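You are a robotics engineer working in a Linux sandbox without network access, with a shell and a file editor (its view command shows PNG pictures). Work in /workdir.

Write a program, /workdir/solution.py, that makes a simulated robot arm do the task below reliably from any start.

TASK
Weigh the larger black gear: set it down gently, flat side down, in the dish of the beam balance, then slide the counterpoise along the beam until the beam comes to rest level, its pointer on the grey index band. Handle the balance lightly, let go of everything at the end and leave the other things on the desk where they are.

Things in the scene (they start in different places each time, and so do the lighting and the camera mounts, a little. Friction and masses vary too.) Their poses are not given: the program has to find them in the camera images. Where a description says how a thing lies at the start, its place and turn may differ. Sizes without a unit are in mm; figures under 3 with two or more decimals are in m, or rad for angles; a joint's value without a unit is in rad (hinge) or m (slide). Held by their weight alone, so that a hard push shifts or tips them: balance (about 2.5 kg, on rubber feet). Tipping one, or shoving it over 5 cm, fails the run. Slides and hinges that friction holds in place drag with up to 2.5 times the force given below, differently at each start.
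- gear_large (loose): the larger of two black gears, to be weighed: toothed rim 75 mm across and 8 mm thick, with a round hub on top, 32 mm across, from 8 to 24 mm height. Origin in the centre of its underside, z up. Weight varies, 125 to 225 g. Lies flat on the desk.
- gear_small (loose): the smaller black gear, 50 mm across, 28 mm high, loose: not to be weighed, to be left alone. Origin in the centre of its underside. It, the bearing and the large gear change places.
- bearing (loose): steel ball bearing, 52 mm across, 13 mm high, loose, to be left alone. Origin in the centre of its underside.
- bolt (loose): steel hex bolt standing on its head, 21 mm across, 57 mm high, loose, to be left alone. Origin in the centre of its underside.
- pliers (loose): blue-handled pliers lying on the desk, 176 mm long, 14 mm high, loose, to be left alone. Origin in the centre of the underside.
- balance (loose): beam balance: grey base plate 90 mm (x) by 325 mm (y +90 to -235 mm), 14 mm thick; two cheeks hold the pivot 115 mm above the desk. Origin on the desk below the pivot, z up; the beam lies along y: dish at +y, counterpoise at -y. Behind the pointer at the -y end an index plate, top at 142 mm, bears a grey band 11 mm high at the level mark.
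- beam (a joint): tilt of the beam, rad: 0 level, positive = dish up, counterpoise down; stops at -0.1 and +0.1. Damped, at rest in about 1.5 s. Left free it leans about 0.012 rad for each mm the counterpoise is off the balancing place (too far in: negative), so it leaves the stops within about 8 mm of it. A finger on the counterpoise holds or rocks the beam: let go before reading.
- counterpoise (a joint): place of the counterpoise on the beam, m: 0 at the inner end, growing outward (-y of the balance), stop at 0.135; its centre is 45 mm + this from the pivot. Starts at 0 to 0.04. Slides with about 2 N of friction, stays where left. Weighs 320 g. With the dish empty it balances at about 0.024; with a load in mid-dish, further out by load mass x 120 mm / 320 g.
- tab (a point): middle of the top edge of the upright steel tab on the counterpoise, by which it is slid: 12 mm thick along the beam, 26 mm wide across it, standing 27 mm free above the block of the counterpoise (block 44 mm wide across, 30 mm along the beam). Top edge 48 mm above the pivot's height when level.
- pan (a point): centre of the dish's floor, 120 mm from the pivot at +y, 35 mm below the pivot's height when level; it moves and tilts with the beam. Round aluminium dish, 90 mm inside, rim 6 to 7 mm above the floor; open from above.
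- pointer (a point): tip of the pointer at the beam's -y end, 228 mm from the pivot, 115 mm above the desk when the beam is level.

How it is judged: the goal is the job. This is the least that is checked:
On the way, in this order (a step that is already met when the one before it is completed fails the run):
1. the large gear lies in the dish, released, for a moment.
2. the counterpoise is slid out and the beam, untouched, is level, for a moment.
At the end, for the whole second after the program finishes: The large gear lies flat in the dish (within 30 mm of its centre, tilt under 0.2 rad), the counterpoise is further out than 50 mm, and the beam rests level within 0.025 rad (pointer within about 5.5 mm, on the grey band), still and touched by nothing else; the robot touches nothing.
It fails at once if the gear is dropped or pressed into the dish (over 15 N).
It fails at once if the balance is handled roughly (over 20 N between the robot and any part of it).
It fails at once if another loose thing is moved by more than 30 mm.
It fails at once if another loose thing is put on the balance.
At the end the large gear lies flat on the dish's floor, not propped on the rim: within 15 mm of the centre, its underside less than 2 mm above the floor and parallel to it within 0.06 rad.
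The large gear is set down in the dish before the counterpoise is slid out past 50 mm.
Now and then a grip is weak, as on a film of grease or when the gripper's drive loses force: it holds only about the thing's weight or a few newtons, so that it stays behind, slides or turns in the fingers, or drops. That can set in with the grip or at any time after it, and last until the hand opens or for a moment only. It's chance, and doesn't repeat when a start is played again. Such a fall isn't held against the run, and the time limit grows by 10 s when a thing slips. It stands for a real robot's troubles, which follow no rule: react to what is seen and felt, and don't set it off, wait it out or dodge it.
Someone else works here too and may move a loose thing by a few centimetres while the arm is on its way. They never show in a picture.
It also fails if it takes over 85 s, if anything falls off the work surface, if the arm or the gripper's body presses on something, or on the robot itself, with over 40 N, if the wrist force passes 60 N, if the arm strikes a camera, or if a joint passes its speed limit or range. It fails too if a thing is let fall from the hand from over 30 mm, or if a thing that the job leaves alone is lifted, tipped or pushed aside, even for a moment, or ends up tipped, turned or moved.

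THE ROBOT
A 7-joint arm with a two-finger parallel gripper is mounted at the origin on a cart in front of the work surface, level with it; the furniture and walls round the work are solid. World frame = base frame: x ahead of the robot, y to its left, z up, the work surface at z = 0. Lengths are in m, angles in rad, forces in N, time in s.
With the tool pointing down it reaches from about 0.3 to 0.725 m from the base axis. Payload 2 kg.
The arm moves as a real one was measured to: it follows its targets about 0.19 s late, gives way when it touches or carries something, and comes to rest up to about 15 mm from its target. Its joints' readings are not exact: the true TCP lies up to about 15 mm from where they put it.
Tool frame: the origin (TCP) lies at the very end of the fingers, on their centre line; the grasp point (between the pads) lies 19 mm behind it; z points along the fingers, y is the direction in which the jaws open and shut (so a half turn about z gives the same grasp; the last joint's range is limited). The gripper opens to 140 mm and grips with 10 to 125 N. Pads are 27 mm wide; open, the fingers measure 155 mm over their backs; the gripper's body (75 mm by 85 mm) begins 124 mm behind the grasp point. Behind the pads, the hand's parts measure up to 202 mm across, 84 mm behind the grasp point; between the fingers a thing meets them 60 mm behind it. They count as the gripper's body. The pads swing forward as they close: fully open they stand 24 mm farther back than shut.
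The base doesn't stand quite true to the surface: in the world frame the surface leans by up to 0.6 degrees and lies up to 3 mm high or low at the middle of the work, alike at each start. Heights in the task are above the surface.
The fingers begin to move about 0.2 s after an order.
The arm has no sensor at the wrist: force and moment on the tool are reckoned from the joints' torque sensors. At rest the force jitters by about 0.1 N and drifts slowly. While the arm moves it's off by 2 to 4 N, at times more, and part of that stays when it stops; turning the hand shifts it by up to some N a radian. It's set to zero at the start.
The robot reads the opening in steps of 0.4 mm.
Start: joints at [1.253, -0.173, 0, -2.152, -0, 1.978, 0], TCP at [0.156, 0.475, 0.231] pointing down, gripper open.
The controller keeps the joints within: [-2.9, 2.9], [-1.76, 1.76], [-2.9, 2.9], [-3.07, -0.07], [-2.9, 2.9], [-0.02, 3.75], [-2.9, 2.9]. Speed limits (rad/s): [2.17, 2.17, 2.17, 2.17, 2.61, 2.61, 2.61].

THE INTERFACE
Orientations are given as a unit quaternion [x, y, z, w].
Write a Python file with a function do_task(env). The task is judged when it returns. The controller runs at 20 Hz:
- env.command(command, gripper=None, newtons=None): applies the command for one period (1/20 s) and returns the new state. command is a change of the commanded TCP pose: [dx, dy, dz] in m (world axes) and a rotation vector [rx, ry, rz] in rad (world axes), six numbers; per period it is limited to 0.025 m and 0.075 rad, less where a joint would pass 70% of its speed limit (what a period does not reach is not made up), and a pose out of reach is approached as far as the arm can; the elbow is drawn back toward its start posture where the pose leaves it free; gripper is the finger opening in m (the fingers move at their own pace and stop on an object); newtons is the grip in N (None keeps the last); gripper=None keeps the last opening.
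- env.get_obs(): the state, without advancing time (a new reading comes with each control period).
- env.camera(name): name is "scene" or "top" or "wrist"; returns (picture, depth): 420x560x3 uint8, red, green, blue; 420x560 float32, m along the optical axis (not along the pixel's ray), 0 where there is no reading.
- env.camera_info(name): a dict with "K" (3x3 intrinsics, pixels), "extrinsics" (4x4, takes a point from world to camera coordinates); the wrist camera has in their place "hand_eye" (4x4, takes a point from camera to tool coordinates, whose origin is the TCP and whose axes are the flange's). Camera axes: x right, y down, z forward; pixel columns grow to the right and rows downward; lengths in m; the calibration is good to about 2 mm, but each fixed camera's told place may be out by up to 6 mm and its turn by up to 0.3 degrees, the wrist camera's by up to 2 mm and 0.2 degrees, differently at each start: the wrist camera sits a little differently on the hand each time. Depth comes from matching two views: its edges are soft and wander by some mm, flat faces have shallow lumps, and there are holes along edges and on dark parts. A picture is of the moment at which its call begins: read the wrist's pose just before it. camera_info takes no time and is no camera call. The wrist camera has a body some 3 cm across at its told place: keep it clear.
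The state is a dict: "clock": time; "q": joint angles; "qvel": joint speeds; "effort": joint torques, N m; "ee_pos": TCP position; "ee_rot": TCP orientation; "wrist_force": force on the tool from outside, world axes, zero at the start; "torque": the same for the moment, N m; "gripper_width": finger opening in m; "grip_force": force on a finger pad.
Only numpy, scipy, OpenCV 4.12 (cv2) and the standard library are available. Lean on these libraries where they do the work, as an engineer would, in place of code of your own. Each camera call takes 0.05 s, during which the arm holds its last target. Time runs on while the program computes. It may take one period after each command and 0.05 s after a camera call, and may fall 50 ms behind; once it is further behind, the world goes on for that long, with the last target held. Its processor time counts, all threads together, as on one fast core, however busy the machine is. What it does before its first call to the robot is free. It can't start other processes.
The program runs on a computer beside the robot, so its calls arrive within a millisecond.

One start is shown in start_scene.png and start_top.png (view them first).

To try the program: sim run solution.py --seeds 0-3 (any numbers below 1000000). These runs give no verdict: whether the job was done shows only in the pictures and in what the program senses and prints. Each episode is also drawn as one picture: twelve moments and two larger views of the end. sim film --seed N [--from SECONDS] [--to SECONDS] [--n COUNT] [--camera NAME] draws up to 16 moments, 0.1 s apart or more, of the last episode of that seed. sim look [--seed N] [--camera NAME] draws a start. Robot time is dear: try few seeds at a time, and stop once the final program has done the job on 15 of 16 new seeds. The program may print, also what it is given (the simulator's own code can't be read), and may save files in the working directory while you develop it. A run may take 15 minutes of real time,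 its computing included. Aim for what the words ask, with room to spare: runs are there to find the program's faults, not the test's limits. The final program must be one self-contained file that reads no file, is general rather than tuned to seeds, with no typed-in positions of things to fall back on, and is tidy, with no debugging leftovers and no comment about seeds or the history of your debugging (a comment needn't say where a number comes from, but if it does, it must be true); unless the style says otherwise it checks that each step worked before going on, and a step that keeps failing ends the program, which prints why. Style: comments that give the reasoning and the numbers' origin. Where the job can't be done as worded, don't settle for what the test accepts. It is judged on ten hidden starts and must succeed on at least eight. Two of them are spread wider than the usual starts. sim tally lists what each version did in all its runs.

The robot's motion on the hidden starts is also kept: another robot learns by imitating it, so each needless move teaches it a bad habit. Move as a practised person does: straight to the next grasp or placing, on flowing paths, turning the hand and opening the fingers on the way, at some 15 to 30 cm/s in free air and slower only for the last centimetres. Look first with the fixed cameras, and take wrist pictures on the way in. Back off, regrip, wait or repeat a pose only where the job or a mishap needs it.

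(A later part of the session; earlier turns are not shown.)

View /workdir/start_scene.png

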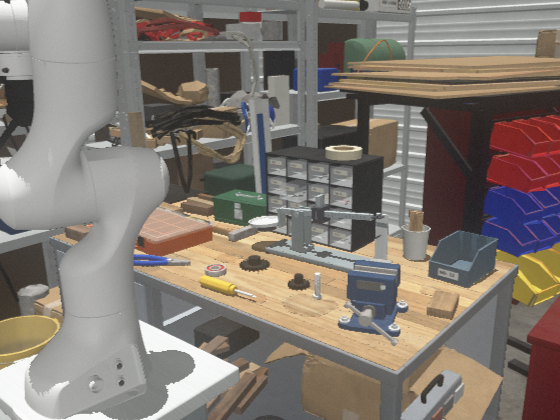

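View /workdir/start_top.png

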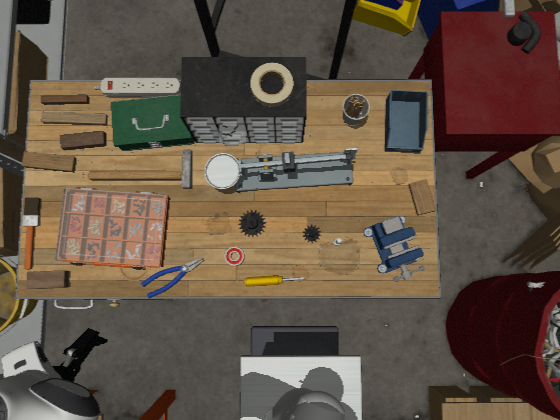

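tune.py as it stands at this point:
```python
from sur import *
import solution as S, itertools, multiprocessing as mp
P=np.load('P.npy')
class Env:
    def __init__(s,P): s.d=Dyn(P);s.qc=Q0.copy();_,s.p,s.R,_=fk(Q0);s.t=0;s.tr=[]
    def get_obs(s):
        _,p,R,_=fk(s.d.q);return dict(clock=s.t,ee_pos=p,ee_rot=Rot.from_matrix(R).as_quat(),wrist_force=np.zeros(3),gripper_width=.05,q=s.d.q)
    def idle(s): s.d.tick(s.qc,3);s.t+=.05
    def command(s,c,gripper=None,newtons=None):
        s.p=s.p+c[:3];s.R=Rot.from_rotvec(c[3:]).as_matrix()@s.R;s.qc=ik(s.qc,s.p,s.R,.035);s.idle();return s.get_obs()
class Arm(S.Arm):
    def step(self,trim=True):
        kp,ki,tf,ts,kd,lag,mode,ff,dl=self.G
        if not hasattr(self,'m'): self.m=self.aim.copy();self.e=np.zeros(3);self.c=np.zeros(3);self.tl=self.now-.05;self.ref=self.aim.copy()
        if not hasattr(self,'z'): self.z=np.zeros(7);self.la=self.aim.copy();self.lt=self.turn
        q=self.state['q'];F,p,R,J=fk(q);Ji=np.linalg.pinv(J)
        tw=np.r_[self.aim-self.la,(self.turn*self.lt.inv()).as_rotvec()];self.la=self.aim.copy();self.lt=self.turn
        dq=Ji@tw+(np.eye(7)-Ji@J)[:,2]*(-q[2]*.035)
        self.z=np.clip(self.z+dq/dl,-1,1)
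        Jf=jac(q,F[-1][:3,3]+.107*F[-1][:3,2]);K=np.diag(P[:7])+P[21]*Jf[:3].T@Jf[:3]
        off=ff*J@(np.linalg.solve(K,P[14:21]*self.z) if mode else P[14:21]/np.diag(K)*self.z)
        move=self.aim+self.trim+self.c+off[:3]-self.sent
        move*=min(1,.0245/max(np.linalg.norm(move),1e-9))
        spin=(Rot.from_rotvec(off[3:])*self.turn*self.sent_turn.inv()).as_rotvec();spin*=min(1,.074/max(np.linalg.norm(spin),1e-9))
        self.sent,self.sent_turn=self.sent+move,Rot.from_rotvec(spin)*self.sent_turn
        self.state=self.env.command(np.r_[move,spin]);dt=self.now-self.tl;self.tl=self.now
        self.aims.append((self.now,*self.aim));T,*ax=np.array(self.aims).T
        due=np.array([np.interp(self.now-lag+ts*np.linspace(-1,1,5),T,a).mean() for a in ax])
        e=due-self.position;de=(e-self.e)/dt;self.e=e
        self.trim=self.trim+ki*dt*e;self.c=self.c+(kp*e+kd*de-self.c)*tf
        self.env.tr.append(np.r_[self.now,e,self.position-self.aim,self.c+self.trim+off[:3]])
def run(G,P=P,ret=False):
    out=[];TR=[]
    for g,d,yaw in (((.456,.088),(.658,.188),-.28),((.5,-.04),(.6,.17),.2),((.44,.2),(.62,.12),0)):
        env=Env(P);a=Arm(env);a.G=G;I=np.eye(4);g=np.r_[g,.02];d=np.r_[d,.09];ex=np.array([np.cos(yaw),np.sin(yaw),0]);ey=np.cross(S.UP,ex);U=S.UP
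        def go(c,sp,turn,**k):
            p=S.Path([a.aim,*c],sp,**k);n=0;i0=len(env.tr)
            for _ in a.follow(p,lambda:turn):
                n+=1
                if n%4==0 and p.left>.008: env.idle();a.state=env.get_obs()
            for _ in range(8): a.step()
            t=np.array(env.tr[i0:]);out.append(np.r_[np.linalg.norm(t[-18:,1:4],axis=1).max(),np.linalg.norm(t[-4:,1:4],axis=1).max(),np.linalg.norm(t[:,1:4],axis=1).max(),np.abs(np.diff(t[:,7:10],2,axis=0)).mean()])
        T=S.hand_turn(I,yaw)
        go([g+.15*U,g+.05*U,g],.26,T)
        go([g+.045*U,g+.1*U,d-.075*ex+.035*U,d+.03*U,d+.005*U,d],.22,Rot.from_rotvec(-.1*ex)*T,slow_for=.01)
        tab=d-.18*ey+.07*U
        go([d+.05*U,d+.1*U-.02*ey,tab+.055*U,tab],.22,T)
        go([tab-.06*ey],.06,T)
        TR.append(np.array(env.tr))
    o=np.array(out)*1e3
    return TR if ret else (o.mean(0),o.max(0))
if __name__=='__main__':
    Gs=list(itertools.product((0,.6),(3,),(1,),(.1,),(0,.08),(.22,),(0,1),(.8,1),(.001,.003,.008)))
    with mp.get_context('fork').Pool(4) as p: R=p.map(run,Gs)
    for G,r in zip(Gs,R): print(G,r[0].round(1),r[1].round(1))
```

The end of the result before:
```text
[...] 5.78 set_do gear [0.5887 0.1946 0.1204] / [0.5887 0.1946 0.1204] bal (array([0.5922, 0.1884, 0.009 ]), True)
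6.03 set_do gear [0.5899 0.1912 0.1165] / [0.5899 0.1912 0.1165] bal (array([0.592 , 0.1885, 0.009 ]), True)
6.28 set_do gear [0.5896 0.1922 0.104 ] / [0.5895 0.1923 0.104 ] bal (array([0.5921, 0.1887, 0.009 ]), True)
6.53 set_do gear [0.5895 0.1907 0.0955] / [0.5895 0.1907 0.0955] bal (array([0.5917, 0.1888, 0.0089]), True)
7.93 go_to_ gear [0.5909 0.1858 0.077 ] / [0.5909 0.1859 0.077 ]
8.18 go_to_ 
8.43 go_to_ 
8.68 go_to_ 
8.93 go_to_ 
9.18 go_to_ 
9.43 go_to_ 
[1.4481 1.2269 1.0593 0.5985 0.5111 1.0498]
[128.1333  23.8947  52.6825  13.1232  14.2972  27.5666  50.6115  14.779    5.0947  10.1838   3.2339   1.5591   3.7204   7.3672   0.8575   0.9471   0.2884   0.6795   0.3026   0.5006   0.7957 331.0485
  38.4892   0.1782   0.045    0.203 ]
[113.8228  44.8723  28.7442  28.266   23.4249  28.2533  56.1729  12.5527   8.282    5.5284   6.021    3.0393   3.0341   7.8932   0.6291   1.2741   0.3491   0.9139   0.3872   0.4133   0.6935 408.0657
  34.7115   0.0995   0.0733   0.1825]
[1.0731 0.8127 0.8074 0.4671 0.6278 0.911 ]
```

```bash
cd /workdir; python3 - <<'E'
s=open('tune.py').read()
a=s.index('class Arm');b=s.index('def run')
s=s[:a]+'''P2=np.load('P2.npy')
class Arm(S.Arm):
    def setup(self,G):
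        self.LAG,self.GAIN,self.INTEGRAL_GAIN,self.DAMPING,w,acc=G;Q=P**(1-w)*P2**w
        self.JOINT_STIFFNESS=np.diag(Q[:7]);self.JOINT_FRICTION=Q[14:21];self.FLANGE_STIFFNESS=Q[21];S.Path.ACCELERATION=acc
    def step(self,pressing=None):
        super().step();self.env.tr.append(np.r_[self.now,self.error,self.position-self.aim,self.sent-self.aim])
'''+s[b:]
s=s.replace("a.G=G","a.setup(G)").replace("slow_for=.01","end_speed=.02")
s=s[:s.index("if __name__")]+'''def f(G): return [run(G,P),run(G,P2)]
if __name__=='__main__':
    Gs=list(itertools.product((.19,.21),(.3,.6),(1.2,1.8),(0,.03,.06),(0,.7),(.5,)))
    with mp.get_context('fork').Pool(4) as p: R=p.map(f,Gs)
    for G,r in zip(Gs,R): print(G,r[0][0].round(1),r[0][1].round(1),r[1][0].round(1),r[1][1].round(1))
    print(P**.3*P2**.7)
'''
open('tune.py','w').write(s)
E
OPENBLAS_NUM_THREADS=1 python3 tune.py
```

```text
(0.19, 0.3, 1.2, 0, 0, 0.5) [4.2 2.4 5.9 0.4] [5.6 4.5 9.1 0.6] [4.  1.9 5.2 0.4] [5.4 3.2 7.3 0.6]
(0.19, 0.3, 1.2, 0, 0.7, 0.5) [4.3 2.5 6.3 0.3] [5.9 4.9 9.5 0.5] [4.  2.  5.4 0.4] [5.4 3.3 7.5 0.5]
(0.19, 0.3, 1.2, 0.03, 0, 0.5) [3.8 2.1 5.4 0.4] [5.3 4.  8.7 0.7] [3.6 1.8 4.7 0.5] [5.  3.1 6.9 0.7]
(0.19, 0.3, 1.2, 0.03, 0.7, 0.5) [3.9 2.2 5.9 0.4] [5.5 4.3 9.  0.6] [3.6 1.8 5.  0.4] [4.9 3.  6.9 0.7]
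(0.19, 0.3, 1.2, 0.06, 0, 0.5) [3.5 2.  5.1 0.5] [5.  3.6 8.3 0.8] [3.3 1.7 4.6 0.6] [4.8 3.1 6.6 0.9]
(0.19, 0.3, 1.2, 0.06, 0.7, 0.5) [3.6 2.  5.6 0.5] [5.3 3.8 8.6 0.7] [3.5 1.8 4.8 0.6] [4.8 3.  6.6 0.9]
(0.19, 0.3, 1.8, 0, 0, 0.5) [5.  2.5 6.2 0.4] [6.3 5.3 9.2 0.6] [4.8 2.  5.7 0.4] [6.4 3.6 7.7 0.6]
(0.19, 0.3, 1.8, 0, 0.7, 0.5) [5.  2.6 6.5 0.4] [6.6 5.8 9.7 0.6] [4.8 2.1 5.9 0.4] [6.3 4.  7.5 0.6]
(0.19, 0.3, 1.8, 0.03, 0, 0.5) [4.5 2.3 5.7 0.4] [6.  4.8 8.8 0.7] [4.  1.9 4.9 0.5] [5.2 3.2 6.7 0.7]
(0.19, 0.3, 1.8, 0.03, 0.7, 0.5) [4.6 2.3 6.  0.4] [6.5 5.3 9.2 0.6] [4.  2.  5.1 0.5] [5.5 3.6 6.7 0.7]
(0.19, 0.3, 1.8, 0.06, 0, 0.5) [4.  2.1 5.3 0.5] [5.7 4.4 8.5 0.8] [3.6 1.9 4.5 0.6] [4.9 3.2 6.2 0.9]
(0.19, 0.3, 1.8, 0.06, 0.7, 0.5) [4.1 2.2 5.8 0.5] [6.2 4.9 8.9 0.7] [3.6 1.9 4.8 0.6] [5.1 3.4 6.5 0.9]
(0.19, 0.6, 1.2, 0, 0, 0.5) [3.8 1.8 5.1 0.4] [6.1 3.3 7.7 0.7] [3.9 1.5 5.  0.5] [6.2 2.4 7.  0.7]
(0.19, 0.6, 1.2, 0, 0.7, 0.5) [3.9 1.8 5.4 0.4] [6.  3.4 8.  0.6] [3.8 1.5 5.1 0.4] [6.1 2.5 6.9 0.7]
(0.19, 0.6, 1.2, 0.03, 0, 0.5) [3.4 1.5 4.7 0.5] [5.7 2.8 7.4 0.7] [3.5 1.3 4.6 0.6] [5.7 2.3 6.2 0.8]
(0.19, 0.6, 1.2, 0.03, 0.7, 0.5) [3.5 1.5 5.  0.5] [5.6 2.9 7.7 0.7] [3.5 1.3 4.6 0.5] [5.6 2.5 6.3 0.8]
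(0.19, 0.6, 1.2, 0.06, 0, 0.5) [3.1 1.4 4.4 0.6] [5.3 2.5 7.1 0.8] [3.3 1.3 4.4 0.7] [5.8 2.3 5.9 1.1]
(0.19, 0.6, 1.2, 0.06, 0.7, 0.5) [3.3 1.4 4.7 0.5] [5.2 2.6 7.5 0.8] [3.3 1.3 4.5 0.7] [5.6 2.5 6.  1. ]
(0.19, 0.6, 1.8, 0, 0, 0.5) [4.3 1.9 5.4 0.4] [6.3 4.  7.7 0.7] [4.4 1.6 5.4 0.5] [6.6 2.6 7.7 0.7]
(0.19, 0.6, 1.8, 0, 0.7, 0.5) [4.4 1.9 5.7 0.4] [6.2 4.3 8.  0.6] [4.3 1.6 5.5 0.5] [6.5 2.7 7.7 0.7]
(0.19, 0.6, 1.8, 0.03, 0, 0.5) [3.8 1.6 4.9 0.5] [5.8 3.4 7.4 0.7] [3.9 1.4 4.7 0.6] [6.  2.3 6.3 0.9]
(0.19, 0.6, 1.8, 0.03, 0.7, 0.5) [3.9 1.7 5.2 0.5] [5.7 3.7 7.7 0.7] [3.8 1.4 4.8 0.5] [5.8 2.6 6.3 0.8]
(0.19, 0.6, 1.8, 0.06, 0, 0.5) [3.4 1.5 4.5 0.6] [5.4 3.1 7.1 0.9] [3.6 1.3 4.5 0.7] [6.  2.4 6.  1.1]
(0.19, 0.6, 1.8, 0.06, 0.7, 0.5) [3.6 1.6 4.9 0.6] [5.3 3.4 7.5 0.8] [3.6 1.4 4.5 0.7] [5.9 2.6 6.1 1.1]
(0.21, 0.3, 1.2, 0, 0, 0.5) [4.3 2.1 5.9 0.4] [6.2 4.3 8.  0.6] [4.3 2.1 5.6 0.4] [5.6 3.8 7.3 0.6]
(0.21, 0.3, 1.2, 0, 0.7, 0.5) [4.4 2.4 6.4 0.3] [6.2 4.5 9.3 0.5] [4.3 2.3 5.8 0.3] [5.9 3.7 7.6 0.5]
(0.21, 0.3, 1.2, 0.03, 0, 0.5) [4.  2.1 5.7 0.4] [5.8 4.  7.6 0.7] [4.  2.  5.4 0.5] [5.3 3.8 6.9 0.7]
(0.21, 0.3, 1.2, 0.03, 0.7, 0.5) [4.1 2.3 6.1 0.4] [5.8 4.2 9.2 0.6] [4.  2.2 5.6 0.4] [5.6 3.7 7.3 0.7]
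(0.21, 0.3, 1.2, 0.06, 0, 0.5) [3.8 2.1 5.5 0.5] [5.4 3.8 7.2 0.8] [3.8 2.  5.3 0.6] [5.2 3.8 6.7 0.9]
(0.21, 0.3, 1.2, 0.06, 0.7, 0.5) [3.9 2.3 5.9 0.5] [5.7 4.  9.  0.7] [3.9 2.2 5.6 0.6] [5.3 3.7 7.1 0.8]
(0.21, 0.3, 1.8, 0, 0, 0.5) [4.8 2.  6.  0.4] [6.8 4.5 7.8 0.6] [4.7 2.  5.7 0.4] [6.4 3.5 7.6 0.6]
(0.21, 0.3, 1.8, 0, 0.7, 0.5) [4.9 2.2 6.4 0.4] [6.8 4.9 8.9 0.5] [4.7 2.2 5.8 0.4] [6.2 3.6 7.4 0.5]
(0.21, 0.3, 1.8, 0.03, 0, 0.5) [4.5 2.  5.6 0.4] [6.4 4.4 7.4 0.7] [4.3 2.  5.2 0.5] [5.8 3.6 6.7 0.7]
(0.21, 0.3, 1.8, 0.03, 0.7, 0.5) [4.6 2.3 6.1 0.4] [6.4 4.8 9.  0.6] [4.3 2.2 5.4 0.4] [6.  3.7 6.9 0.7]
(0.21, 0.3, 1.8, 0.06, 0, 0.5) [4.2 2.  5.5 0.5] [6.1 4.2 7.1 0.8] [4.  2.  5.  0.6] [5.6 3.7 6.3 0.9]
(0.21, 0.3, 1.8, 0.06, 0.7, 0.5) [4.3 2.4 6.  0.5] [6.2 4.7 8.9 0.7] [4.1 2.2 5.2 0.6] [5.7 3.9 6.3 0.9]
(0.21, 0.6, 1.2, 0, 0, 0.5) [3.7 1.8 5.  0.4] [5.3 3.  7.1 0.7] [3.9 1.7 5.2 0.5] [5.4 2.9 6.8 0.7]
(0.21, 0.6, 1.2, 0, 0.7, 0.5) [3.8 2.  5.4 0.4] [5.4 3.1 8.2 0.6] [3.9 1.8 5.3 0.4] [5.5 2.8 7.1 0.6]
(0.21, 0.6, 1.2, 0.03, 0, 0.5) [3.5 1.7 4.8 0.5] [5.  2.8 6.6 0.7] [3.6 1.6 4.8 0.6] [5.2 2.8 6.3 0.8]
(0.21, 0.6, 1.2, 0.03, 0.7, 0.5) [3.6 1.9 5.2 0.4] [5.3 2.8 8.1 0.7] [3.6 1.7 5.  0.5] [5.1 2.7 6.8 0.8]
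(0.21, 0.6, 1.2, 0.06, 0, 0.5) [3.4 1.7 4.7 0.6] [4.8 2.7 6.3 0.8] [3.5 1.6 4.7 0.7] [5.6 2.8 6.1 1. ]
(0.21, 0.6, 1.2, 0.06, 0.7, 0.5) [3.5 1.9 5.  0.5] [5.1 2.9 8.  0.8] [3.5 1.7 4.9 0.7] [5.4 2.8 6.5 1. ]
(0.21, 0.6, 1.8, 0, 0, 0.5) [4.  1.7 5.2 0.4] [5.7 3.3 7.  0.7] [4.2 1.8 5.3 0.5] [5.8 3.1 7.1 0.7]
(0.21, 0.6, 1.8, 0, 0.7, 0.5) [4.1 2.  5.5 0.4] [5.7 3.6 8.  0.6] [4.1 1.8 5.4 0.4] [6.1 3.2 7.1 0.7]
(0.21, 0.6, 1.8, 0.03, 0, 0.5) [3.7 1.7 4.8 0.5] [5.4 3.1 6.5 0.7] [3.8 1.6 4.7 0.6] [5.  2.8 6.1 0.8]
(0.21, 0.6, 1.8, 0.03, 0.7, 0.5) [3.8 1.9 5.2 0.5] [5.5 3.3 8.  0.7] [3.8 1.7 4.9 0.5] [5.3 2.7 6.2 0.8]
(0.21, 0.6, 1.8, 0.06, 0, 0.5) [3.5 1.7 4.6 0.6] [5.2 3.  6.2 0.8] [3.7 1.5 4.6 0.7] [5.3 2.8 6.  1.1]
(0.21, 0.6, 1.8, 0.06, 0.7, 0.5) [3.6 1.9 5.1 0.5] [5.3 3.2 7.9 0.8] [3.7 1.7 4.8 0.7] [5.2 2.8 6.1 1. ]
[117.9394  37.1429  34.4735  22.4542  20.1999  28.0455  54.4432  13.1828   7.1587   6.6404   4.9967   2.4877   3.2255   7.7316   0.6904   1.1656   0.3296   0.8361   0.3596   0.4378   0.7227 383.2468
  35.8041   0.1185   0.0633   0.1884]
```

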